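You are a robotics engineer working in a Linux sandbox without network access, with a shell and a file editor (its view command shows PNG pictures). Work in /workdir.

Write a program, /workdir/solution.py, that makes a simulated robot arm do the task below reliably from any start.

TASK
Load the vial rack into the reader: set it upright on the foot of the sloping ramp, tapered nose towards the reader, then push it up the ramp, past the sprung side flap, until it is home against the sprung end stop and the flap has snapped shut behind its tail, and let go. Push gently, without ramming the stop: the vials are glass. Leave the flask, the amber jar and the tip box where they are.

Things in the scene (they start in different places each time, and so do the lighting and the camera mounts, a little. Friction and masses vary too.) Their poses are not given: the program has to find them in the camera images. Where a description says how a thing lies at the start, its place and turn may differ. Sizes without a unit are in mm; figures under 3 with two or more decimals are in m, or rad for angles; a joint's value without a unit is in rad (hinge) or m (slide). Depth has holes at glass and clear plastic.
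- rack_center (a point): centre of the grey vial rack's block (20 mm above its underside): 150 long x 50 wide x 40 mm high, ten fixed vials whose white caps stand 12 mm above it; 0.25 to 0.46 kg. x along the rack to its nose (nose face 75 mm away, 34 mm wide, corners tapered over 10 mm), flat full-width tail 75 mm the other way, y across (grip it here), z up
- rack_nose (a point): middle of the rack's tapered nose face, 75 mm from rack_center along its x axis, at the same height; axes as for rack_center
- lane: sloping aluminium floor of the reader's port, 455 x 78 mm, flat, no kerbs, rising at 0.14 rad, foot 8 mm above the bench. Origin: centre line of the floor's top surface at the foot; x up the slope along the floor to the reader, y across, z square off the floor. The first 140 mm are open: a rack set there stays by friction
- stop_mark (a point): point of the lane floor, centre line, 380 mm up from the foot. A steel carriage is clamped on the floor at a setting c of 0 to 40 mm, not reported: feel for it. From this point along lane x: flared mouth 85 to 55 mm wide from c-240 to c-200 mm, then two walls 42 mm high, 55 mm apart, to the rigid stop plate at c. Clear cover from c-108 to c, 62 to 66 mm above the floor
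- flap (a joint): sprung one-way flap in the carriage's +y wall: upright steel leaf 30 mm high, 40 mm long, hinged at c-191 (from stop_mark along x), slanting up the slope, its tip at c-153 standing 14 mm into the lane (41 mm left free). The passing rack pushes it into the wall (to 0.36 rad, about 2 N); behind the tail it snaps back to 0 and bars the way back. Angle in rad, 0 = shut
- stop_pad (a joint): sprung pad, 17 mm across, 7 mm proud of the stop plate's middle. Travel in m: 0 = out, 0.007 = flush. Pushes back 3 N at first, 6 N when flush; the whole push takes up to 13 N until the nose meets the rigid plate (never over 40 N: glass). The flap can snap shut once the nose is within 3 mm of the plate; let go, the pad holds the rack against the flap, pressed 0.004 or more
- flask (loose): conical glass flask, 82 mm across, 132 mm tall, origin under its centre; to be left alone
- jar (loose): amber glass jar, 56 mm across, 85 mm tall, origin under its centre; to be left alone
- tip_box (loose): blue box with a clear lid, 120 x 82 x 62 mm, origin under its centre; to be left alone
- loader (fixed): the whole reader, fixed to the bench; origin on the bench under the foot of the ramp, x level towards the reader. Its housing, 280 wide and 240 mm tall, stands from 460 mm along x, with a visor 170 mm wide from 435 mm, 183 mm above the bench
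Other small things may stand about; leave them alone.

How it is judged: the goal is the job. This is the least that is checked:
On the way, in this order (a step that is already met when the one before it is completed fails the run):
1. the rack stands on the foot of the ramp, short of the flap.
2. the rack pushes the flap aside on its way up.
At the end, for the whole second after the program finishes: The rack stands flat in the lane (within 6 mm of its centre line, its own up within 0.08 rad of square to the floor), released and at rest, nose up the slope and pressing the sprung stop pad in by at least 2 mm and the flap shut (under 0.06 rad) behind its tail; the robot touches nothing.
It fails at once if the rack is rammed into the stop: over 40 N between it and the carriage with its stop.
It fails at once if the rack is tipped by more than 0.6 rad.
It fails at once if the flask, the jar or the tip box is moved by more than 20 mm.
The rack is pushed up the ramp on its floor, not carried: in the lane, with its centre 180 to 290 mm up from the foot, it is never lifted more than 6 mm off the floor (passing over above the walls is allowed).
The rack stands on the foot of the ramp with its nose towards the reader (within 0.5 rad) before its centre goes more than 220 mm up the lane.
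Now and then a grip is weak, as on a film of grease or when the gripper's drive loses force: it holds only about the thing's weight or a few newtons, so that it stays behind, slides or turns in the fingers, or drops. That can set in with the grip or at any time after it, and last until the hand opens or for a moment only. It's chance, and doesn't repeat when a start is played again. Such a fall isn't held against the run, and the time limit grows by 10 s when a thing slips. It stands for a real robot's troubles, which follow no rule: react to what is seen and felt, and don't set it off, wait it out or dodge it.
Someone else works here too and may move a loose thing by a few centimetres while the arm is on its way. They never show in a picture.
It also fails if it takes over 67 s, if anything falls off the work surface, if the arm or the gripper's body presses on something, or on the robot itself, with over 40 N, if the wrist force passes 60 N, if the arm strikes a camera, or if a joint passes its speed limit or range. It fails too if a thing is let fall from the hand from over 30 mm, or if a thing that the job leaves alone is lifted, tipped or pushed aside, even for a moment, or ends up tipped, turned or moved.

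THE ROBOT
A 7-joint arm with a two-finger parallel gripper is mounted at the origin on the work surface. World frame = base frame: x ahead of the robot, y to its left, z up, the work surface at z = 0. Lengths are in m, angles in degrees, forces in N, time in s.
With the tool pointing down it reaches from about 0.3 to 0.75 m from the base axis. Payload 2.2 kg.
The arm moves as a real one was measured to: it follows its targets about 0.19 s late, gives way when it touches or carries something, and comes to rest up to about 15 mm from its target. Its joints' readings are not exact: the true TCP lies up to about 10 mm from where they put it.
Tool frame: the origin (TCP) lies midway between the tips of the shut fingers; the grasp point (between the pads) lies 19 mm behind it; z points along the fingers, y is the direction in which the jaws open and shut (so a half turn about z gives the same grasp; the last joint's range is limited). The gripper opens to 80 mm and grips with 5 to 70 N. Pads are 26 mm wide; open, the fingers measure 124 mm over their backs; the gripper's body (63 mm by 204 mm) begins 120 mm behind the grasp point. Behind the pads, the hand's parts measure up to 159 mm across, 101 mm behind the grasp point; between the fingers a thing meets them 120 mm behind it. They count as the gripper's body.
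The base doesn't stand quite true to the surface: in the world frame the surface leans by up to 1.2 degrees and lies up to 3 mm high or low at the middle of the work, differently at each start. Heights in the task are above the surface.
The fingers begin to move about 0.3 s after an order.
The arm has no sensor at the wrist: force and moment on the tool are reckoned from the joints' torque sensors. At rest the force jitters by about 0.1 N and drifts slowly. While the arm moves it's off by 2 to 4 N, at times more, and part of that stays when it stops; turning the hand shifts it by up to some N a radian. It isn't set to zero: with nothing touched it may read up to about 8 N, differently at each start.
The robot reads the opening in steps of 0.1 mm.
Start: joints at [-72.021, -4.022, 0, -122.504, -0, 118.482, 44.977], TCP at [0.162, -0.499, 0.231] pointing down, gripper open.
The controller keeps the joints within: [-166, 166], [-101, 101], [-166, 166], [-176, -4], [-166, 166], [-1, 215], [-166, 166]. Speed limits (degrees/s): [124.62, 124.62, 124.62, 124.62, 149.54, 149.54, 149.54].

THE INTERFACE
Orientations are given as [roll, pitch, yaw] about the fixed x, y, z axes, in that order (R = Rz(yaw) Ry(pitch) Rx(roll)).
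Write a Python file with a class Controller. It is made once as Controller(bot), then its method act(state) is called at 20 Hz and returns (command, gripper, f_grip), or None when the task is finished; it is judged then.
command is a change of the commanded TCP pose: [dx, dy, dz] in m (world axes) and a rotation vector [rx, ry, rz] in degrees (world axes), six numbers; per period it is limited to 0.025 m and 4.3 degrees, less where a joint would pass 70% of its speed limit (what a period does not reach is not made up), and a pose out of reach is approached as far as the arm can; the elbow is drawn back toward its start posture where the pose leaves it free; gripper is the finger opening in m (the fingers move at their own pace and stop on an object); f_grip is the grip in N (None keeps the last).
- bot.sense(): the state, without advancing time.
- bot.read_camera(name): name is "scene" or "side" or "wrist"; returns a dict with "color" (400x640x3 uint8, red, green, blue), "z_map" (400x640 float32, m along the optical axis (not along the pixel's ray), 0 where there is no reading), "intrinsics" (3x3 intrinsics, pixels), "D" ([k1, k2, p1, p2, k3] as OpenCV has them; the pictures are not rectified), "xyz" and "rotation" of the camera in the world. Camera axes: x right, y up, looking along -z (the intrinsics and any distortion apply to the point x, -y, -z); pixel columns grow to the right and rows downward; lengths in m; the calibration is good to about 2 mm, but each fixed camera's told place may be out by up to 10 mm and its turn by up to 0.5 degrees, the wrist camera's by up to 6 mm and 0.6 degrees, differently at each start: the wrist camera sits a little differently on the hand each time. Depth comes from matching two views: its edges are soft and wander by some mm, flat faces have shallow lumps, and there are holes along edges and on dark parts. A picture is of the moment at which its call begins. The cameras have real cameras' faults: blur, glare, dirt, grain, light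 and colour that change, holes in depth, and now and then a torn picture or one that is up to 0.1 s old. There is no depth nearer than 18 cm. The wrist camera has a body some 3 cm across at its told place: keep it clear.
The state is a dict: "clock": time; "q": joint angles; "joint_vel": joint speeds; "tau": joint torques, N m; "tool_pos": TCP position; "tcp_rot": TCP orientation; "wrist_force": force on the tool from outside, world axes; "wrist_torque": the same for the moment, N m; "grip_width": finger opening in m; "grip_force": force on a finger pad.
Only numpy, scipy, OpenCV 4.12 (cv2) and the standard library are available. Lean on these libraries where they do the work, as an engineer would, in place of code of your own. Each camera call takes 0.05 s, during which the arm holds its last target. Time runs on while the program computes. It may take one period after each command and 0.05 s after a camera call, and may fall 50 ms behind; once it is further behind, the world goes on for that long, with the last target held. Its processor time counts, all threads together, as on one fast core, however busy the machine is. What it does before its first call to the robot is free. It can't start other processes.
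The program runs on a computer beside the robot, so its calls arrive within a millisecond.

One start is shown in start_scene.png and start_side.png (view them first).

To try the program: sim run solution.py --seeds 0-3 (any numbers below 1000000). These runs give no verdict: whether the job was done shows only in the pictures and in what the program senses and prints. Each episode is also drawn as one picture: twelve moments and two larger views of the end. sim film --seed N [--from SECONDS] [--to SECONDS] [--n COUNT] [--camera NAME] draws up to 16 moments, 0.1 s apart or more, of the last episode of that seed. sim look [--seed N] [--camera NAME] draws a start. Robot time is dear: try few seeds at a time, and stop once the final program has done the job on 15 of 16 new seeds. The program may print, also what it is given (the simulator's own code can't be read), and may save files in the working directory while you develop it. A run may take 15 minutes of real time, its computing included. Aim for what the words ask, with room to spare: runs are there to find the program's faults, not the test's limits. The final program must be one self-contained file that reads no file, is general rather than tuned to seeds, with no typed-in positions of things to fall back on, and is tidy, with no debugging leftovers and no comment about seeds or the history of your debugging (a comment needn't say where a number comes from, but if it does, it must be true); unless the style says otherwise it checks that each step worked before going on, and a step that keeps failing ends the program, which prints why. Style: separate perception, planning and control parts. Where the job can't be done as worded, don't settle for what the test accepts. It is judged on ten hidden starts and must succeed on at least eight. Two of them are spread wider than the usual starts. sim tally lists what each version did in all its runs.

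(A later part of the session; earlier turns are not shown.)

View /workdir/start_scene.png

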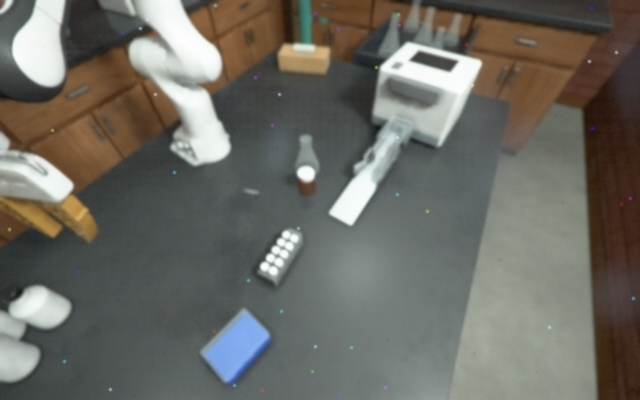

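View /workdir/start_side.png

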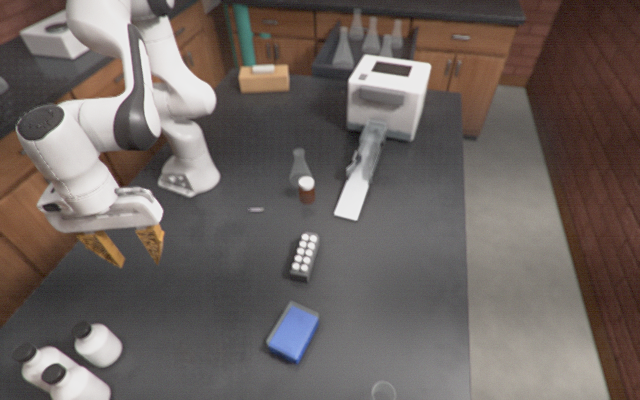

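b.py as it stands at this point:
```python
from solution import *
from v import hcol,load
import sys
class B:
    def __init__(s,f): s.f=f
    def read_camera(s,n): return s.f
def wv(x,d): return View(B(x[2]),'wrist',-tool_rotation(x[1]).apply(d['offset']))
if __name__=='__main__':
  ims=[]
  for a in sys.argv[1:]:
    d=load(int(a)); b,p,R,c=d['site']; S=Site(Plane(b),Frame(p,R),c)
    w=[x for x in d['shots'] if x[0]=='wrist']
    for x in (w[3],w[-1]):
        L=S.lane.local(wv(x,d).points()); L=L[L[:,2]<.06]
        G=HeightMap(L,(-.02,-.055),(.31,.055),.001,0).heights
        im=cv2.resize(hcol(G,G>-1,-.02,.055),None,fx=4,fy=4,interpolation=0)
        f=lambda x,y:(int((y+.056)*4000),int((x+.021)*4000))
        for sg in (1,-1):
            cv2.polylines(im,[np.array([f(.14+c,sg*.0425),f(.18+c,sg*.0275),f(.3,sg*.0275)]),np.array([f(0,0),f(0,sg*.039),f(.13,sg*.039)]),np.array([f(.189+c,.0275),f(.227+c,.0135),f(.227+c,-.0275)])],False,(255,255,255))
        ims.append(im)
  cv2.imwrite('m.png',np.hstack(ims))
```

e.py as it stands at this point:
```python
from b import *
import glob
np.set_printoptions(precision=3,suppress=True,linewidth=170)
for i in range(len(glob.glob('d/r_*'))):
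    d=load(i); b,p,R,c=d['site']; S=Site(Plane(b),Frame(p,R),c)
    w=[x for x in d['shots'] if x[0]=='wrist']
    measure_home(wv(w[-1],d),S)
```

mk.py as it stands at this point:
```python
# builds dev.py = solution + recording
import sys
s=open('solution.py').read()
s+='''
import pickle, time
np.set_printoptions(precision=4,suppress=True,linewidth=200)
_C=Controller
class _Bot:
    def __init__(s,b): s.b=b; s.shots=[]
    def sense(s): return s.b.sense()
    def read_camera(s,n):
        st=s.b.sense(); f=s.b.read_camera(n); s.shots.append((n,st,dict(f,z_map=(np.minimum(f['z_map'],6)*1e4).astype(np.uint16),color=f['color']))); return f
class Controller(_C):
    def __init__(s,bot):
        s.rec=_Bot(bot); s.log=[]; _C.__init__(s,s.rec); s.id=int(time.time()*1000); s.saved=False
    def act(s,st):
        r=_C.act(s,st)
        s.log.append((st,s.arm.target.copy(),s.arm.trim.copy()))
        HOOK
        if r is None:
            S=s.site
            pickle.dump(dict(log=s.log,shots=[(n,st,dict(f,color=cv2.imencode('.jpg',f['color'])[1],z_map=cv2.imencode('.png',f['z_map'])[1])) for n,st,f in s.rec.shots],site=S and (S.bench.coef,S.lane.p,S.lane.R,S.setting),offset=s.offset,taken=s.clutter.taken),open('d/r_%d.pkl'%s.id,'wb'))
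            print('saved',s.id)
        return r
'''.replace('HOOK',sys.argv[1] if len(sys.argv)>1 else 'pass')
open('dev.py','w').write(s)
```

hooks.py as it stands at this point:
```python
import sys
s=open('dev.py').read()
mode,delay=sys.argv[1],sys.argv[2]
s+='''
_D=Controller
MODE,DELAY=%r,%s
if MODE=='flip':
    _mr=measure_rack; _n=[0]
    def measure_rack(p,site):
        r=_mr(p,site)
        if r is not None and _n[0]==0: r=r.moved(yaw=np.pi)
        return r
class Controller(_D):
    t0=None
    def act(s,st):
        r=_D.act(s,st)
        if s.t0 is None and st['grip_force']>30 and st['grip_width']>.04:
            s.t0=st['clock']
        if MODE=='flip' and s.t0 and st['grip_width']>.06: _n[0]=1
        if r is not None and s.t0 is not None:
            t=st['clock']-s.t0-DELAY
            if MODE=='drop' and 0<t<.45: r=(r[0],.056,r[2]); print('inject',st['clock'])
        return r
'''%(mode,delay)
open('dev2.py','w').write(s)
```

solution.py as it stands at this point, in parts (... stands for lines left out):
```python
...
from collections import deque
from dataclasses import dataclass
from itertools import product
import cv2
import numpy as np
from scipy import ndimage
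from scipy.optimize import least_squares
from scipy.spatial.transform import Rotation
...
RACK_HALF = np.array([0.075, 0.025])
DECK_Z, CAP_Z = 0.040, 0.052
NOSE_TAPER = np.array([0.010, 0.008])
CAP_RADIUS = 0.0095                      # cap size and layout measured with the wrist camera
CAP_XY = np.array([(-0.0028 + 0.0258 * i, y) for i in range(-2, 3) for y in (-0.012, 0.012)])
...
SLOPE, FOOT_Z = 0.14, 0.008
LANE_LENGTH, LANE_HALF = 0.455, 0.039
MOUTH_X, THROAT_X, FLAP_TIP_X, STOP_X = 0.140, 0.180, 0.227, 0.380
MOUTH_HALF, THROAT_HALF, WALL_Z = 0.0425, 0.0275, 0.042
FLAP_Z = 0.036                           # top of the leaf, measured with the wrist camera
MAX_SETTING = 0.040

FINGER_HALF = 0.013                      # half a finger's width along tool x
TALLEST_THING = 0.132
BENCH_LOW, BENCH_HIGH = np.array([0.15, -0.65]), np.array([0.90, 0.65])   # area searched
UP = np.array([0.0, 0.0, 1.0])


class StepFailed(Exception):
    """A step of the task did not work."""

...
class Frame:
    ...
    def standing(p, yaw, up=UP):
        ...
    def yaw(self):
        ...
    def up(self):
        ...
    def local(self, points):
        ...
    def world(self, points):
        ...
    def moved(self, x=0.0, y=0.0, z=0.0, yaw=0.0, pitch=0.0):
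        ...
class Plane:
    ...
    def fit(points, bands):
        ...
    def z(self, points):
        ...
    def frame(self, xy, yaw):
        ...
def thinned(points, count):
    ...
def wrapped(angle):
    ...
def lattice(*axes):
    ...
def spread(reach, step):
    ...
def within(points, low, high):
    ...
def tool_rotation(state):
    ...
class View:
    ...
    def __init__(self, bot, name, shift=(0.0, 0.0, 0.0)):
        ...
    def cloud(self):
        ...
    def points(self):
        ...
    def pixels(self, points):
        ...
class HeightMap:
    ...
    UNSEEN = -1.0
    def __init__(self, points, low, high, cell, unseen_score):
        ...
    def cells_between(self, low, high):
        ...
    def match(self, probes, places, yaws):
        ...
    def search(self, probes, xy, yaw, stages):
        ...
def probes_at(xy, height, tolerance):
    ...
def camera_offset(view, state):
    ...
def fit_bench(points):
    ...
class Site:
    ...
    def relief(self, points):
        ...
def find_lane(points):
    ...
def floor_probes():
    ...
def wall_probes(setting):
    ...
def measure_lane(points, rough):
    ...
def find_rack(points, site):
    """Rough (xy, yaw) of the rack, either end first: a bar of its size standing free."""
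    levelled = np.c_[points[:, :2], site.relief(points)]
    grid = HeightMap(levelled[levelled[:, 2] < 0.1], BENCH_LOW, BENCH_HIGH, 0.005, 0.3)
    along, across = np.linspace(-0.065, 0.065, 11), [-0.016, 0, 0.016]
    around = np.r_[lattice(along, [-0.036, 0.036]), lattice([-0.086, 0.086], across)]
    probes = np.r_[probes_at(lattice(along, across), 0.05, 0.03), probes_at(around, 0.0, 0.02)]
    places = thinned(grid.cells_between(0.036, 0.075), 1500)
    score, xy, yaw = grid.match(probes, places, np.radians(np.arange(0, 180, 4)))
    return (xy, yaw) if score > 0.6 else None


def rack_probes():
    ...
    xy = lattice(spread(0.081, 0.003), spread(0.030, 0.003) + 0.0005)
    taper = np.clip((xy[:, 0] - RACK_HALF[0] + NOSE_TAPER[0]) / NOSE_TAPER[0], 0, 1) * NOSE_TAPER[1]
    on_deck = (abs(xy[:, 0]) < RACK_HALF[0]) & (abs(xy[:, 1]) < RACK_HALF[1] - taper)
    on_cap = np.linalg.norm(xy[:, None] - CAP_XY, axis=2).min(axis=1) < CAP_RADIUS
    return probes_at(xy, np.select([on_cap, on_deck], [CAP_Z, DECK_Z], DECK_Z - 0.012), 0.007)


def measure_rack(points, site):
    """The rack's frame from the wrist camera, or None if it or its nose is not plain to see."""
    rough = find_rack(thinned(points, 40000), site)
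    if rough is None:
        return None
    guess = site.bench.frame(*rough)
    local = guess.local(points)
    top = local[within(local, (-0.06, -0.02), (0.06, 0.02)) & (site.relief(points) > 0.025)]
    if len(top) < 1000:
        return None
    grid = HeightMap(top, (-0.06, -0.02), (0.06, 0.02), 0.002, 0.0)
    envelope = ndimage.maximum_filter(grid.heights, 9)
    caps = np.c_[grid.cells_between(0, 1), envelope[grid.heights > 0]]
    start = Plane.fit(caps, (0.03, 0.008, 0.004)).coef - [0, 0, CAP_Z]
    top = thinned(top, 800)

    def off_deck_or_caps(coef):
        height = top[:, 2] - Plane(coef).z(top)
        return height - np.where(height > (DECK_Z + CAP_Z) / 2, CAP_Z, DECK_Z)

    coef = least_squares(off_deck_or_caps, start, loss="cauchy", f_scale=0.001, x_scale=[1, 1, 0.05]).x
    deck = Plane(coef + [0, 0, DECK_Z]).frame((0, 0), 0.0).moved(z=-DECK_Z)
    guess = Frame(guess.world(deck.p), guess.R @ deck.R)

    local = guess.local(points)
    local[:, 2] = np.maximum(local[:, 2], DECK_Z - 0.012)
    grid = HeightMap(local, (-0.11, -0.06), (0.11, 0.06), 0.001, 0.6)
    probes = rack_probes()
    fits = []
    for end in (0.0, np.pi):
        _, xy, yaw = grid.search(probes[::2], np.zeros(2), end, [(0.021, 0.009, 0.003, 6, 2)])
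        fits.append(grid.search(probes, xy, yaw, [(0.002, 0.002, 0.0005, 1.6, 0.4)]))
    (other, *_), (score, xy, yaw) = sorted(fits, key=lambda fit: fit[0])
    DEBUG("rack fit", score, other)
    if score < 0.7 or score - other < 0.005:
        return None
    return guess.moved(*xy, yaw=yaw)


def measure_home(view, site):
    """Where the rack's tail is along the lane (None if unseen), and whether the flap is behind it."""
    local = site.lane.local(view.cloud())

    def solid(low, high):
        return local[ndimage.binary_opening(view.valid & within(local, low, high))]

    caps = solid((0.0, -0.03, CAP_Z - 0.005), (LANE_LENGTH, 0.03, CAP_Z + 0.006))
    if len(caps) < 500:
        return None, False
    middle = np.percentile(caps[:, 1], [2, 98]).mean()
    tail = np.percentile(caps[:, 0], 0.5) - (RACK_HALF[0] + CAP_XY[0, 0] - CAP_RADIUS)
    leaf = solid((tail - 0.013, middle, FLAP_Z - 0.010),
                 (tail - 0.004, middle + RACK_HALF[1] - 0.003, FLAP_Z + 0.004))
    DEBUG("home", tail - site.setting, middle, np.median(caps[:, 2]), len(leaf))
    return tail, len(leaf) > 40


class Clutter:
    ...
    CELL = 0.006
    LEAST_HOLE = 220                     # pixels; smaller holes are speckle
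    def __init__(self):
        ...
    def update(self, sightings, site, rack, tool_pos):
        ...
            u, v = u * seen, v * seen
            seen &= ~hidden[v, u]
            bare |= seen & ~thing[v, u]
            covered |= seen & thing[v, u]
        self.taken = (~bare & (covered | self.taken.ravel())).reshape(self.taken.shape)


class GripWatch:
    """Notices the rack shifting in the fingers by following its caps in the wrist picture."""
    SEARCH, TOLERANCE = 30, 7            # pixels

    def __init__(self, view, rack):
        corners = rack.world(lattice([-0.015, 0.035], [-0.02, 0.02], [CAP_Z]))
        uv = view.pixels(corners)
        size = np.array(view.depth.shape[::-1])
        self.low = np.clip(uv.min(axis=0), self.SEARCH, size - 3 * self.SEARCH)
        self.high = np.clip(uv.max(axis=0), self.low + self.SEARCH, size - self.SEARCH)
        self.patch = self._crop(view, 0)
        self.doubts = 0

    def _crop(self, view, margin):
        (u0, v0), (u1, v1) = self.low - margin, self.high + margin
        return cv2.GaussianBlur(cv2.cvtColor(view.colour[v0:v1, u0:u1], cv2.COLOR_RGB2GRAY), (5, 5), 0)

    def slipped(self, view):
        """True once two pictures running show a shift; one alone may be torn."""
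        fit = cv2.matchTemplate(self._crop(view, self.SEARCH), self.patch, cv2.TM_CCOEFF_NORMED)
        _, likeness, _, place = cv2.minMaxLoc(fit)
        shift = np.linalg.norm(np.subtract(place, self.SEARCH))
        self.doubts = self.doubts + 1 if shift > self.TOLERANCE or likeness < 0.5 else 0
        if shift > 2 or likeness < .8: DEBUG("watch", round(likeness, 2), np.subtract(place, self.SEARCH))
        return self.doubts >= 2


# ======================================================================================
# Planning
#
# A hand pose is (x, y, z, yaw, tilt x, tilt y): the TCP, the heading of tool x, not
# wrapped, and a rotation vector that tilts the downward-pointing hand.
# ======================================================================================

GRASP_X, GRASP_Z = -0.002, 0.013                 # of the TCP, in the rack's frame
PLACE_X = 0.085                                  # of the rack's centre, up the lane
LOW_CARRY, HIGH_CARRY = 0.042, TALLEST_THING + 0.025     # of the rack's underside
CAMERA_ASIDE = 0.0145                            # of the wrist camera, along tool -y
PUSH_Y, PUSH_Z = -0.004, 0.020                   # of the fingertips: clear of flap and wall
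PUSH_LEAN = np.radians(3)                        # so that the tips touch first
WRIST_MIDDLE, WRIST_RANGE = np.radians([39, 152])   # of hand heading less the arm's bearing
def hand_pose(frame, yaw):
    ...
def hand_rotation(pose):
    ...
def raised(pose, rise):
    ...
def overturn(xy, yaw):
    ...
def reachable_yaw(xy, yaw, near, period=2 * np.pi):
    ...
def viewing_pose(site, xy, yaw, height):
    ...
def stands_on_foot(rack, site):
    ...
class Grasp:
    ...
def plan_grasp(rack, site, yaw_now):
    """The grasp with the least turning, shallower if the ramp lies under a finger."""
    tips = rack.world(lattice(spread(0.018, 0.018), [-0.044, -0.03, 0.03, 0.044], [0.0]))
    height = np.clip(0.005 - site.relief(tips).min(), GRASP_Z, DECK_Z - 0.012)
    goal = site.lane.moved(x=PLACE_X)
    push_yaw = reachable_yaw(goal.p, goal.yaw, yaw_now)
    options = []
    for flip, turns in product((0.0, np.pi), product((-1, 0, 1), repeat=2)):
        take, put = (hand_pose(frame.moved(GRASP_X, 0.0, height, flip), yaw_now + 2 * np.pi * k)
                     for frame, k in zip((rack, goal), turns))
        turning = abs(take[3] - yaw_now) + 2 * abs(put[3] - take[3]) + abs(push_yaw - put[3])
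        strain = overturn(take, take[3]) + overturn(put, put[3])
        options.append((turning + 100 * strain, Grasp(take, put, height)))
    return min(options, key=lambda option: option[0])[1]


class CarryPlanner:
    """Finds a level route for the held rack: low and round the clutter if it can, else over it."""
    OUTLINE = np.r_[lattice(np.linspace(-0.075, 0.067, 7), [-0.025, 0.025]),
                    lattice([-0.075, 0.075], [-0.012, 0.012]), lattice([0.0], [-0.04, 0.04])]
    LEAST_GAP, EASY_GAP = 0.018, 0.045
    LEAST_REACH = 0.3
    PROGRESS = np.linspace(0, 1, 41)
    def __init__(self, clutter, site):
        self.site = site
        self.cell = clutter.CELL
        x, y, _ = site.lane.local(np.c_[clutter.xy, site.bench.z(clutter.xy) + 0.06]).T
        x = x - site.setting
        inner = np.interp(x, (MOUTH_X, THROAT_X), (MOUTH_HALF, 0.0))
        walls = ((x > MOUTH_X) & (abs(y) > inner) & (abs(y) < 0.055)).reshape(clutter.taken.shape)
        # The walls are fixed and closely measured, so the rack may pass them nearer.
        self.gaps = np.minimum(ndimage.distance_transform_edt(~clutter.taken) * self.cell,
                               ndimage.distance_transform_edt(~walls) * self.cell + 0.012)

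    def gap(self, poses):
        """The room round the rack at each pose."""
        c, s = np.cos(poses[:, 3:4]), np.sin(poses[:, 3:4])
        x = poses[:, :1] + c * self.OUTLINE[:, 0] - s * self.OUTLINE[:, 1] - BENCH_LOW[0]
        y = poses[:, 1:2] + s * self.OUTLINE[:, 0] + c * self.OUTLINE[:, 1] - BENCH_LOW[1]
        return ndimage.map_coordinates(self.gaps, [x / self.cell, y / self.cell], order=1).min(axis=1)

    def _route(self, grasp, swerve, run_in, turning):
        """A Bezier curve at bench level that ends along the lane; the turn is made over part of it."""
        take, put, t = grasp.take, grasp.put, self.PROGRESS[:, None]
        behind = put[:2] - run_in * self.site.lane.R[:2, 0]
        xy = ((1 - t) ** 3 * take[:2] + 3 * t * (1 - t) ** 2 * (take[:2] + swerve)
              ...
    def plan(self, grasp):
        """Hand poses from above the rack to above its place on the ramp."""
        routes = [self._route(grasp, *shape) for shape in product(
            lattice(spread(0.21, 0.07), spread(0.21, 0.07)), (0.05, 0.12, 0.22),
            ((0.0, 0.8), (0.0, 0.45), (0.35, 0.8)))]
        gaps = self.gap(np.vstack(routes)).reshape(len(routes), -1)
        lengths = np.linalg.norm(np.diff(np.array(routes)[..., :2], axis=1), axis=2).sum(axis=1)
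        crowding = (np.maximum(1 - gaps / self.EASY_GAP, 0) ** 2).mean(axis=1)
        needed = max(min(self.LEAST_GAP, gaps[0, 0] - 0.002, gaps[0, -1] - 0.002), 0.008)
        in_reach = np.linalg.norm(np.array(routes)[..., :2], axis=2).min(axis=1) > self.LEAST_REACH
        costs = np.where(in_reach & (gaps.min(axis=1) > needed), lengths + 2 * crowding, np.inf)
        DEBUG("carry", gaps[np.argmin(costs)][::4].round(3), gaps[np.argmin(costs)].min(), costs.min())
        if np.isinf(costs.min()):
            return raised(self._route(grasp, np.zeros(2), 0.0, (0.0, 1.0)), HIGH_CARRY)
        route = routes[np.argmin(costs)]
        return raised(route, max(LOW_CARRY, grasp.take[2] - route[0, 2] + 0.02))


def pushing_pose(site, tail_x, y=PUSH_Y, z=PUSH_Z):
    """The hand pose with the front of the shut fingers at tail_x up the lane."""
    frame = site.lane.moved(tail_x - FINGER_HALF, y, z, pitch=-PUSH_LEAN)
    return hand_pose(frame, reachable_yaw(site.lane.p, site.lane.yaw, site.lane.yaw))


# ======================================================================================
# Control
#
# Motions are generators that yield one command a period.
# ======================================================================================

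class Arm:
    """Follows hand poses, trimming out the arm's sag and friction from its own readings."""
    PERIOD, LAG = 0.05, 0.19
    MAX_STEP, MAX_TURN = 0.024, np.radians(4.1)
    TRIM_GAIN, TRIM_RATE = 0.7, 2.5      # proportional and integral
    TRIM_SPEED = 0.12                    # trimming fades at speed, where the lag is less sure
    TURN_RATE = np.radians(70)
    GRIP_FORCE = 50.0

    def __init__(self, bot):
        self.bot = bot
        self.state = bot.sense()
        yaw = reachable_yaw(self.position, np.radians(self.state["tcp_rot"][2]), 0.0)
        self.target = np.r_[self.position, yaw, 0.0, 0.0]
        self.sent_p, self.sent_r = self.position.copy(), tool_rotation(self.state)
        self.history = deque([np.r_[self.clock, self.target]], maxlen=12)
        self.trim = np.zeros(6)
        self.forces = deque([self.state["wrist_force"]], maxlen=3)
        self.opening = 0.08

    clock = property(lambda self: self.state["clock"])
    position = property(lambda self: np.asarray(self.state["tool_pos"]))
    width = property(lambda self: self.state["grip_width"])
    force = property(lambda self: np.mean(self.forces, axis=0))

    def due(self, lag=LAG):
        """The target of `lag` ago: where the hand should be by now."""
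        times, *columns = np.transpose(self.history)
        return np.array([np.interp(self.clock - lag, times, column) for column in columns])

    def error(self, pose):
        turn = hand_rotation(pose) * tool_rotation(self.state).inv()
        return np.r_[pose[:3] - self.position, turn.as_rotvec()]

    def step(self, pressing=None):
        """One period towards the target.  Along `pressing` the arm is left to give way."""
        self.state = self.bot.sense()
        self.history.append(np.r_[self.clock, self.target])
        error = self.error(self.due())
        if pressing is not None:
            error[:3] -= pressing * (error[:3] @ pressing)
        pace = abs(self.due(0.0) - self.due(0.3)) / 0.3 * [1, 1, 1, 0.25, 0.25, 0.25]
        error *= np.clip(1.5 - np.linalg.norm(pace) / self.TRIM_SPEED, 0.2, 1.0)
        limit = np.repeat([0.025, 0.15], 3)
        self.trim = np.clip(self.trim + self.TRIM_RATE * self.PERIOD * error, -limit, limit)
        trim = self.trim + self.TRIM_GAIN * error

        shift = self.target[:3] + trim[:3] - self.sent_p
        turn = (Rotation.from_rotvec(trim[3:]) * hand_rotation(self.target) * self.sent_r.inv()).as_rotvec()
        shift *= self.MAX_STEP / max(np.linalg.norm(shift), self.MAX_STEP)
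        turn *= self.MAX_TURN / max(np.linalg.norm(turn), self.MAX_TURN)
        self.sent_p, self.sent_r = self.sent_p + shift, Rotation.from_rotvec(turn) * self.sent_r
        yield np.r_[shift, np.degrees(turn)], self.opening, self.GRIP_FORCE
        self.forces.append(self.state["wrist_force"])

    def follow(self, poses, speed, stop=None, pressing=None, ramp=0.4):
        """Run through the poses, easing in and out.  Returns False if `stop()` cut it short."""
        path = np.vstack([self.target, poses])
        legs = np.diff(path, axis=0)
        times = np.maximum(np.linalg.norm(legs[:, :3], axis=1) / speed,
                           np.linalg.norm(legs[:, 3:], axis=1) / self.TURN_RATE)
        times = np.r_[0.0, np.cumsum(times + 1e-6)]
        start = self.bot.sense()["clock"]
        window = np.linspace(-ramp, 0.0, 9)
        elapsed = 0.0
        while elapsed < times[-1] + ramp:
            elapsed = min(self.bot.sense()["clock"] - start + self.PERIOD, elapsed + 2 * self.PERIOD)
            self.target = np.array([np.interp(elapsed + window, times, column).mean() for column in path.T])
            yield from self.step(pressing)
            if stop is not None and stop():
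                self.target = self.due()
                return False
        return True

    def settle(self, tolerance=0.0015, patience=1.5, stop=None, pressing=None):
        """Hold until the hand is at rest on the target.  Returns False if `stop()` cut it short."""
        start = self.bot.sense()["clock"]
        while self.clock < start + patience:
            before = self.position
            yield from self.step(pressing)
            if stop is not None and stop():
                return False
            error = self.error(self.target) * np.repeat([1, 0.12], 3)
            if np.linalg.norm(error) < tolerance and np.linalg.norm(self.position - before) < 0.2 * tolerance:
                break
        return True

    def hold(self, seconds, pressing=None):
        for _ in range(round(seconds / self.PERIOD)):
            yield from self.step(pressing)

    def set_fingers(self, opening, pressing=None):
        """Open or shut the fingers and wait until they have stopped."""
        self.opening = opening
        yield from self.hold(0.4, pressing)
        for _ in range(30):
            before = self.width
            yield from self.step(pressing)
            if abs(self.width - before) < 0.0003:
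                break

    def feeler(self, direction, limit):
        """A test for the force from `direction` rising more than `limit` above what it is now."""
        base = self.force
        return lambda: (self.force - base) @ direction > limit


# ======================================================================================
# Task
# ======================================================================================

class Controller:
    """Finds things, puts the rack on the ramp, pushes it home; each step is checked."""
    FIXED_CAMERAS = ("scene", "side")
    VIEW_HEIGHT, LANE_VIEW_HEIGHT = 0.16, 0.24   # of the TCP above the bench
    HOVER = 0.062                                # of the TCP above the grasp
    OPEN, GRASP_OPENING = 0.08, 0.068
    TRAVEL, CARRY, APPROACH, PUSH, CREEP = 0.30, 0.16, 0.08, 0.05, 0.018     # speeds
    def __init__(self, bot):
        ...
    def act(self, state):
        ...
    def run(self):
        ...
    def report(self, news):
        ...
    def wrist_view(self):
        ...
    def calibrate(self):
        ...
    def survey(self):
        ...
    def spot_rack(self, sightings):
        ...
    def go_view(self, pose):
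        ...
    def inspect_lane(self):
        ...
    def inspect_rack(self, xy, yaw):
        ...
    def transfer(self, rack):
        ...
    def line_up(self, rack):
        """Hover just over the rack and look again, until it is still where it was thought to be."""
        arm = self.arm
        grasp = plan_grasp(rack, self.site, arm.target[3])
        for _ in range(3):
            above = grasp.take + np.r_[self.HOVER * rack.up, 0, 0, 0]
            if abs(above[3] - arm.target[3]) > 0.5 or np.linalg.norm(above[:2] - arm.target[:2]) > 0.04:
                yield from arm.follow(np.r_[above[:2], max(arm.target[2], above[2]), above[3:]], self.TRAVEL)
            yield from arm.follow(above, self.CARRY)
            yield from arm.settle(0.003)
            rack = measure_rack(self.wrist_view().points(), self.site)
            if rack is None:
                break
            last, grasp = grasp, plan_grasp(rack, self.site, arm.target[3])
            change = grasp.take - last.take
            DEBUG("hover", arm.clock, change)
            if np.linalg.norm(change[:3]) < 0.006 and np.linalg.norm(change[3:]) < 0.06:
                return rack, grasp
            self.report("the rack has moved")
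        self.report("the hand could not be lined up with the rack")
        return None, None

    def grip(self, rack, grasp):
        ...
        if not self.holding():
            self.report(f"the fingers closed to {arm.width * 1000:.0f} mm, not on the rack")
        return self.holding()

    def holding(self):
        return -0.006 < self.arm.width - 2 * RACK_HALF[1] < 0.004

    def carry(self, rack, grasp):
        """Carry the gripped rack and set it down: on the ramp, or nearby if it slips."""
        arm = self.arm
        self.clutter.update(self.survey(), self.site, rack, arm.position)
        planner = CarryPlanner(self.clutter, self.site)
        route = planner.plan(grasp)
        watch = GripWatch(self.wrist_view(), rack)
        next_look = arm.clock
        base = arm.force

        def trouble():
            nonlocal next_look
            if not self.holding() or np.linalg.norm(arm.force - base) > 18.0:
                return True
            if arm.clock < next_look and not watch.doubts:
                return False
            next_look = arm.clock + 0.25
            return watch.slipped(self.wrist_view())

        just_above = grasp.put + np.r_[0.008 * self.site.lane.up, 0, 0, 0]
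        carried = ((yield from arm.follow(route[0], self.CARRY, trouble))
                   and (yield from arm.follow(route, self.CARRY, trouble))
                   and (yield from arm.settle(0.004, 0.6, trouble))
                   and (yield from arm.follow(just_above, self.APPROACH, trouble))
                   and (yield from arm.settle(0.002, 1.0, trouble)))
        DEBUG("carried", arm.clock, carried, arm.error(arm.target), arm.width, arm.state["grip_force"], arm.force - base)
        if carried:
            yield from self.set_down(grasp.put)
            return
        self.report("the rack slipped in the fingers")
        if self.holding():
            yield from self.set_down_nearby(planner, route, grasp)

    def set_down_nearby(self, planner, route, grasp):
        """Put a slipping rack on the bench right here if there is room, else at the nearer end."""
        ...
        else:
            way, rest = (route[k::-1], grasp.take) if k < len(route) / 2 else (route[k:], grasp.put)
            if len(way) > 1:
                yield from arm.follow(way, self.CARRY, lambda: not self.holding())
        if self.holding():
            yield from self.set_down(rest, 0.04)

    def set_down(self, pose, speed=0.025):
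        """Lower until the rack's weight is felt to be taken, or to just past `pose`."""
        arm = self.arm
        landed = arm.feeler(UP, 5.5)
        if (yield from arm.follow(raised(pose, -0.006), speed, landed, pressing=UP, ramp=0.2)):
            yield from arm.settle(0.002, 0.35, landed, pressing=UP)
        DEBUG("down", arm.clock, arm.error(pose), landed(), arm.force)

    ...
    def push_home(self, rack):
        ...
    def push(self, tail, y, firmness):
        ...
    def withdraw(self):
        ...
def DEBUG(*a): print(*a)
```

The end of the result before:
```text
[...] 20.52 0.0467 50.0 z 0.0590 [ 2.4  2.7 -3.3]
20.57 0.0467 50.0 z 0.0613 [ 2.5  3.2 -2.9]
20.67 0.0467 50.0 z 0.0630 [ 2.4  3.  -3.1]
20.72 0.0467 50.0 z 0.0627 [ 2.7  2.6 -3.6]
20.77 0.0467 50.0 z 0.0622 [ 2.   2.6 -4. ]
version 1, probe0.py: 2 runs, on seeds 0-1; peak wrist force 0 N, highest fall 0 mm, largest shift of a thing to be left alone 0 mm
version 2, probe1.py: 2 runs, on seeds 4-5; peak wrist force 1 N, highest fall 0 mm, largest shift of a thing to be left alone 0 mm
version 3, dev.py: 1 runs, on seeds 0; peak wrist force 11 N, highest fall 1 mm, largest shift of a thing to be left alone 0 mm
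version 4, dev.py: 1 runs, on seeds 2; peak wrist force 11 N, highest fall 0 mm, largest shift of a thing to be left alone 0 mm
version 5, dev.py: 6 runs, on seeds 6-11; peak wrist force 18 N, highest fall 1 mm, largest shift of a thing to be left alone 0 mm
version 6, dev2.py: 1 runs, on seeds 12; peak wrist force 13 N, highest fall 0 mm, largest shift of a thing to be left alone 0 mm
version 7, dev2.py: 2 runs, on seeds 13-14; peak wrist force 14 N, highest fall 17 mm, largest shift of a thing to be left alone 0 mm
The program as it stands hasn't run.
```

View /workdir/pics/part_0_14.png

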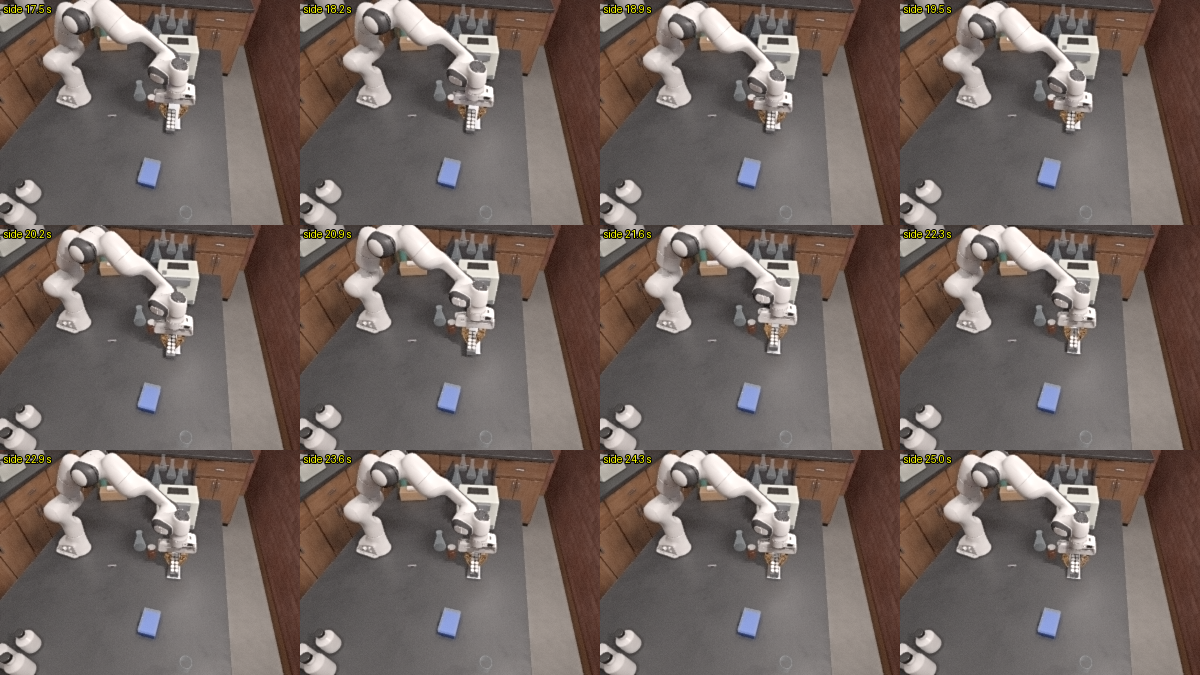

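```bash
cd /workdir; python3 - <<'E'
s=open('solution.py').read()
def rep(a,b):
    global s
    assert s.count(a)==1,(a,s.count(a)); s=s.replace(a,b)
rep('''def measure_rack(points, site):
    """The rack's frame from the wrist camera, or None if it or its nose is not plain to see."""''','''def measure_rack(points, site, heading=None):
    """The rack's frame from the wrist camera, or None if it is not plain to see.

    The nose is told by its taper and the caps' layout, unless its rough heading is given.
    """''')
a=s.index("    fits = []\n"); b=s.index("def measure_home")
s=s[:a]+'''    fits = []
    for end in (0.0, np.pi):
        if heading is None or np.cos(guess.yaw + end - heading) > 0:
            _, xy, yaw = grid.search(probes[::2], np.zeros(2), end, [(0.021, 0.009, 0.003, 6, 2)])
            fits.append(grid.search(probes, xy, yaw, [(0.002, 0.002, 0.0005, 1.6, 0.4)]))
    (score, xy, yaw), *others = sorted(fits, key=lambda fit: -fit[0])
    DEBUG("rack fit", [round(f[0], 3) for f in fits])
    if score < 0.68 or any(other[0] > score - 0.008 for other in others):
        return None
    return guess.moved(*xy, yaw=yaw)


'''+s[b:]
rep('''            rack = measure_rack(self.wrist_view().points(), self.site)
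            if rack is None:
                break''','''            rack = measure_rack(self.wrist_view().points(), self.site, rack.yaw)
            if rack is None:
                break''')
rep("0.08, 0.068","0.08, 0.066")
a=s.index("class GripWatch"); b=s.index("# =====",a)
s=s[:a]+'''class GripWatch:
    """Notices a failing grip: the force sagging, the opening changing as the rack slides
    towards the fingers' tips, or the caps shifting in the wrist picture as it turns."""
    SEARCH, TOLERANCE = 30, 7            # pixels
    LOOK_EVERY = 0.25

    def __init__(self, take_view, state, rack):
        self.take_view, self.width, self.last_look = take_view, state["grip_width"], state["clock"]
        view = take_view()
        uv = view.pixels(rack.world(lattice([-0.015, 0.035], [-0.02, 0.02], [CAP_Z])))
        size = np.array(view.depth.shape[::-1])
        self.low = np.clip(uv.min(axis=0), self.SEARCH, size - 3 * self.SEARCH)
        self.high = np.clip(uv.max(axis=0), self.low + self.SEARCH, size - self.SEARCH)
        self.patch = self._crop(view, 0)
        self.doubts = 0

    def _crop(self, view, margin):
        (u0, v0), (u1, v1) = self.low - margin, self.high + margin
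        return cv2.GaussianBlur(cv2.cvtColor(view.colour[v0:v1, u0:u1], cv2.COLOR_RGB2GRAY), (5, 5), 0)

    def failing(self, state):
        if state["grip_force"] < 0.6 * GRIP_FORCE or abs(state["grip_width"] - self.width) > 0.0008:
            return True
        if self.doubts or state["clock"] > self.last_look + self.LOOK_EVERY:
            self.last_look = state["clock"]
            fit = cv2.matchTemplate(self._crop(self.take_view(), self.SEARCH), self.patch, cv2.TM_CCOEFF_NORMED)
            _, likeness, _, place = cv2.minMaxLoc(fit)
            shift = np.linalg.norm(np.subtract(place, self.SEARCH))
            self.doubts = self.doubts + 1 if shift > self.TOLERANCE or likeness < 0.45 else 0
            if shift > 2 or likeness < .75: DEBUG("watch", round(likeness, 2), np.subtract(place, self.SEARCH))
        return self.doubts >= 2              # one picture alone may be torn


'''+s[b:]
rep("    GRIP_FORCE = 50.0\n","")
rep("self.GRIP_FORCE","GRIP_FORCE")
rep("TALLEST_THING = 0.132\n","GRIP_FORCE = 50.0\nTALLEST_THING = 0.132\n")
a=s.index("    def carry("); b=s.index("    def set_down(self")
s=s[:a]+'''    def carry(self, rack, grasp):
        """Carry the gripped rack and set it down: on the ramp, or close by if the grip fails."""
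        arm = self.arm
        self.clutter.update(self.survey(), self.site, rack, arm.position)
        planner = CarryPlanner(self.clutter, self.site)
        route = planner.plan(grasp)
        watch = GripWatch(self.wrist_view, arm.state, rack)
        unloaded = arm.force

        def trouble():
            return watch.failing(arm.state) or np.linalg.norm(arm.force - unloaded) > 18.0

        just_above = grasp.put + np.r_[0.008 * self.site.lane.up, 0, 0, 0]
        carried = ((yield from arm.follow(route[0], self.CARRY, trouble))
                   and (yield from arm.follow(route, self.CARRY, trouble))
                   and (yield from arm.settle(0.004, 0.6, trouble))
                   and (yield from arm.follow(just_above, self.APPROACH, trouble))
                   and (yield from arm.settle(0.002, 1.0, trouble)))
        DEBUG("carried", arm.clock, carried, arm.width, arm.state["grip_force"], arm.force - unloaded)
        if carried:
            yield from self.set_down(grasp.put, self.TOUCH)
            return
        self.report("the grip is failing" if self.holding() else "the rack has left the fingers")
        way, rest = planner.refuge(route, grasp, arm.target)
        if self.holding() and len(way):
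            yield from arm.follow(way, self.CARRY, lambda: not self.holding())
        if self.holding():
            yield from self.set_down(rest, 2 * self.TOUCH)

'''+s[b:]
rep("def set_down(self, pose, speed=0.025)","def set_down(self, pose, speed)")
rep("    TRAVEL, CARRY, APPROACH, PUSH, CREEP = 0.30, 0.16, 0.08, 0.05, 0.018     # speeds","    TRAVEL, CARRY, APPROACH, TOUCH, PUSH, CREEP = 0.30, 0.16, 0.08, 0.025, 0.05, 0.018   # speeds")
rep('''    def gap(self, poses):
        """The room round the rack at each pose."""
        c, s = np.cos(poses[:, 3:4]), np.sin(poses[:, 3:4])
        x = poses[:, :1] + c * self.OUTLINE[:, 0] - s * self.OUTLINE[:, 1] - BENCH_LOW[0]
        y = poses[:, 1:2] + s * self.OUTLINE[:, 0] + c * self.OUTLINE[:, 1] - BENCH_LOW[1]
        return ndimage.map_coordinates(self.gaps, [x / self.cell, y / self.cell], order=1).min(axis=1)
''','''    def _outlines(self, poses):
        """Points round the rack and fingers, seen from above, at each pose."""
        turned = np.exp(1j * poses[:, 3:4]) * (self.OUTLINE @ [1, 1j])
        return np.dstack([turned.real, turned.imag]) + poses[:, None, :2]

    def _gaps(self, poses):
        """The room round the rack at each pose."""
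        cells = (self._outlines(poses) - BENCH_LOW) / self.cell
        return ndimage.map_coordinates(self.room, np.moveaxis(cells, -1, 0), order=1).min(axis=1)
''')
rep('''self.gaps = np.minimum(ndimage.distance_transform_edt(~clutter.taken) * self.cell,''','''self.room = np.minimum(ndimage.distance_transform_edt(~clutter.taken) * self.cell,''')
rep("self.gap(np.vstack(routes))","self._gaps(np.vstack(routes))")
rep("LEAST_GAP, EASY_GAP = 0.018, 0.045","LEAST_GAP, GRASPING_GAP, EASY_GAP = 0.018, 0.028, 0.045")
rep('''grasp.take[2] - route[0, 2] + 0.02))
''','''grasp.take[2] - route[0, 2] + 0.02))

    def refuge(self, route, grasp, pose):
        """The way along the route from `pose` to the nearest place to set the rack down, and
        the pose there: either end, or bare bench with room to grip it again."""
        outlines = self._outlines(route)
        in_lane = self.site.lane.local(np.dstack([outlines, self.site.bench.z(outlines)]))
        free = ~within(in_lane, (-0.015, -0.055), (LANE_LENGTH, 0.055)).any(axis=1)
        free &= self._gaps(route) > self.GRASPING_GAP
        free[[0, -1]] = True
        distance = np.linalg.norm((route - pose)[:, :4] * [1, 1, 0, 0.08], axis=1)
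        here, there = np.argmin(distance), np.argmin(np.where(free, distance, np.inf))
        way = route[here + 1:there + 1] if there >= here else route[there:here][::-1]
        on_bench = raised(route[there], self.site.bench.z(route[there]) + grasp.height - route[there, 2])
        return way, {0: grasp.take, len(route) - 1: grasp.put}.get(there, on_bench)
''')
rep("    return (xy, yaw) if score > 0.6 else None","    DEBUG('find', round(score, 2))\n    return (xy, yaw) if score > 0.6 else None")
open('solution.py','w').write(s)
s=open('hooks.py').read()
s=s.replace("def measure_rack(p,site):\n        r=_mr(p,site)\n        if r is not None and","def measure_rack(p,site,h=None):\n        r=_mr(p,site,h)\n        if h is None and r is not None and")
s=s.replace("        return r\n'''%","            if MODE=='weak' and 0<t<9 and not getattr(s,'op',0):\n                r=(r[0],r[1],5.); s.op=r[1]>.05\n        return r\n    def push(s,tail,y,firm):\n        return _D.push(s,tail,y,2.5 if MODE=='weak' and firm<11 else firm)\n'''%")
open('hooks.py','w').write(s)
E
cat > e.py <<'E'
from b import *
import glob
for i in range(len(glob.glob('d/r_*'))):
    d=load(i); print('run',i)
    for n in ('scene','side'):
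        x=[x for x in d['shots'] if x[0]==n][0]
        P=View(B(x[2]),n).points(); s=find_lane(P); xy,_=find_rack(P,s)
        r=find_rack(P[np.linalg.norm(P[:,:2]-xy,axis=1)>.1],s); print('   ',r)
E
python3 e.py | tr '\n' ' ' | sed 's/run/\n/g'; python3 mk.py; python3 hooks.py weak 1.3; sim run dev2.py --seeds 15-16
```

```text

 0 find 0.92 find 0.64     (array([0.5825, 0.1075]), np.float64(1.4660765716752369)) find 0.93 find 0.62     (array([0.5975, 0.0875]), np.float64(1.6057029118347832)) 
 1 find 0.84 find 0.65     (array([0.5975, 0.1425]), np.float64(1.53588974175501)) find 0.88 find 0.6     (array([0.5875, 0.1275]), np.float64(1.3962634015954636)) 
 2 find 0.86 find 0.65     (array([0.5375, 0.0625]), np.float64(1.53588974175501)) find 0.84 find 0.58     None 
 3 find 0.9 find 0.67     (array([0.6125, 0.0275]), np.float64(1.7453292519943295)) find 0.92 find 0.6     (array([0.6125, 0.0025]), np.float64(1.117010721276371)) 
 4 find 0.89 find 0.67     (array([0.5575, 0.1275]), np.float64(1.4660765716752369)) find 0.95 find 0.58     None 
 5 find 0.86 find 0.69     (array([ 0.6025, -0.0675]), np.float64(1.6755160819145565)) find 0.85 find 0.62     (array([ 0.6075, -0.0425]), np.float64(1.4660765716752369)) 
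 6 find 0.95 find 0.63     (array([ 0.5175, -0.0675]), np.float64(1.3962634015954636)) find 0.94 find 0.64     (array([ 0.5325, -0.0725]), np.float64(1.3962634015954636)) 
 7 find 0.91 find 0.67     (array([0.6125, 0.0725]), np.float64(1.53588974175501)) find 0.94 find 0.62     (array([0.6025, 0.0275]), np.float64(1.7453292519943295)) 
 8 find 0.94 find 0.64     (array([0.5775, 0.1175]), np.float64(1.8151424220741028)) find 0.93 find 0.56     None 
 9 find 0.95 find 0.65     (array([0.4975, 0.0925]), np.float64(1.6057029118347832)) find 0.93 find 0.59     None seed 15: ran (50.36 s, 0.51 s of it while the program computed)
  peaks (forces smoothed over 0.04 s; joint_speed as a share of its limit): {'wrist_N': 14.87, 'joint_speed': 0.46}
  printed:
    offset [ 0.0006 -0.006  -0.0056]
    find 0.94
    lane fit 0.7025960683822632 0.5796083211898804
      4.4 s  lane measured, carriage set at 14 mm
    find 0.93
    rack fit [0.83, 0.794]
    rack 6.675 [ 0.482  -0.2003 -0.0002] 109.60036609578657 in lane [-0.0634  0.1093 -0.0044] 27.79485836844988
    find 0.84
    rack fit [0.78]
    hover 8.475 [ 0.0003  0.0041 -0.0009  0.      0.0018  0.0005]
    at grasp 9.925 [ 0.001   0.0002  0.0015 -0.0003 -0.0007  0.0008]
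    carry [0.05  0.051 0.054 0.06  0.07  0.084 0.081 0.063 0.048 0.037 0.026] 0.02578451201135621 0.20490642030636835
    carried 11.85 False 0.049692 4.991892725229263 [ 0.406  -1.2094 -2.7356]
     11.8 s  the grip is failing
    down 13.4 [-0.0001  0.0004  0.0034  0.0009 -0.0015  0.0017] False [-2.2369 -5.5014 -2.6488]
    find 0.93
    rack fit [0.825, 0.792]
    rack 16.0 [ 0.4885 -0.1963 -0.0003] 106.39996902751959 in lane [-0.0586  0.1035 -0.0052] 24.594461300182893
    find 0.83
    rack fit [0.781]
    hover 17.75 [-0.      0.0042 -0.0007 -0.007   0.0032  0.0003]
    at grasp 19.4 [0.0012 0.0002 0.0013 0.0012 0.0002 0.0001]
    carry [0.052 0.053 0.057 0.063 0.073 0.086 0.079 0.062 0.048 0.037 0.026] 0.025784512011356325 0.19780400223972625
    carried 24.4833 True 0.047874 49.96290296316147 [-0.7816  0.5883 -4.4957]
    down 25.7333 [ 0.0018 -0.0008  0.0012 -0.0025  0.0008 -0.0023] False [-2.8988 -4.0201 -4.2512]
    find 0.84
    rack fit [0.801, 0.77]
    rack 28.2833 [ 0.6089 -0.0735  0.0214] 82.47358323619314 in lane [ 0.0818  0.0017 -0.0024] 0.6680755088564403
     28.3 s  the rack stands on the foot of the ramp
    creep 36.2833
    pushed 38.1833 True [ 0.0093 -0.0043  0.0209] 0.010379994625412907
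    home 0.23367579280175527 -0.0035662254346014704 0.05161606758912682 0
    home 0.2336820808389567 -0.00351835862476145 0.051616325419709314 0
    home 0.23366862799384447 -0.003602585557556758 0.051616127843822586 0
     40.2 s  the rack is not home yet
    creep 42.5333
    pushed 46.2833 False [ 0.017  -0.0025  0.0192] 0.050348614509595116
    home 0.2379155070696669 -0.0034419448085711464 0.05187714440431988 81
     48.9 s  the rack is home and the flap is shut
    saved 1799221814075
seed 16: ran (51.3 s, 0.6 s of it while the program computed)
  peaks (forces smoothed over 0.04 s; joint_speed as a share of its limit): {'wrist_N': 14.92, 'joint_speed': 0.36}; upsets: ['rack was moved 20 mm at 1.4 s']
  printed:
    offset [-0.0031 -0.0017 -0.0056]
    find 0.87
    lane fit 0.7727581262588501 0.872873842716217
      4.4 s  lane measured, carriage set at 26 mm
    find 0.91
    rack fit [0.805, 0.77]
    rack 6.5917 [ 0.4516 -0.3334  0.0076] 73.59911223823028 in lane [-0.1097  0.1987  0.0045] -13.229875756961347
    find 0.84
    rack fit [0.777]
    hover 8.6417 [ 0.0017  0.0026 -0.0004 -0.0068 -0.     -0.0107]
    at grasp 10.0917 [ 0.0005  0.0008  0.0014  0.0014 -0.0042 -0.0041]
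    carry [0.073 0.056 0.057 0.042 0.038 0.046 0.047 0.043 0.043 0.043 0.036] 0.03568325567267103 0.30546962394452987
    carried 12.0083 False 0.049692 4.985362216830254 [ 0.5418 -1.063  -4.3667]
     12.0 s  the grip is failing
    down 13.5583 [ 0.      0.      0.0034 -0.0016  0.0007 -0.0002] False [4.6117 6.9846 0.0295]
    find 0.94
    rack fit [0.829, 0.795]
    rack 16.1583 [ 0.4572 -0.3181  0.0071] 73.19812081174582 in lane [-0.0943  0.194   0.0022] -13.630867183445805
    find 0.8
    rack fit [0.767]
    hover 17.9083 [ 0.0017  0.0035 -0.0001  0.007   0.0039  0.0024]
    at grasp 19.4583 [ 0.0013 -0.0009  0.0012  0.0002  0.0003 -0.0002]
    carry [0.067 0.061 0.054 0.043 0.047 0.047 0.042 0.04  0.042 0.043 0.036] 0.03568325567267103 0.293060896206648
    carried 25.3417 True 0.047874 49.9911193549633 [-0.6718 -0.6592 -1.9603]
    down 26.4917 [-0.0006  0.0001  0.003  -0.0012  0.0005 -0.0015] False [3.0849 7.7678 0.4658]
    find 0.91
    rack fit [0.813, 0.77]
    rack 29.0917 [ 0.6613 -0.1538  0.0249] 86.4743172545227 in lane [ 0.082  -0.0007 -0.0018] -0.3546707406689197
     29.1 s  the rack stands on the foot of the ramp
    creep 37.4417
    pushed 38.9917 True [ 0.001  -0.0036  0.02  ] 0.004079995959530279
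    home 0.22587646404427594 -0.001523701900212164 0.05187169683814906 0
    home 0.22585863017478722 -0.0014973371565117407 0.05187701635752784 0
    home 0.22587837055222407 -0.0015118797260996984 0.05191513157068227 0
     41.0 s  the rack is not home yet
    creep 43.4417
    pushed 47.2417 False [ 0.0087 -0.0047  0.0194] 0.04345835809960584
    home 0.2294464357328477 -0.0012493258900597645 0.052050165730285265 143
     49.8 s  the rack is home and the flap is shut
    saved 1799221814013
seed 15 drawn, picture: /workdir/pics/film_17_15.png
seed 16 drawn, picture: /workdir/pics/film_17_16.png
2 run
```

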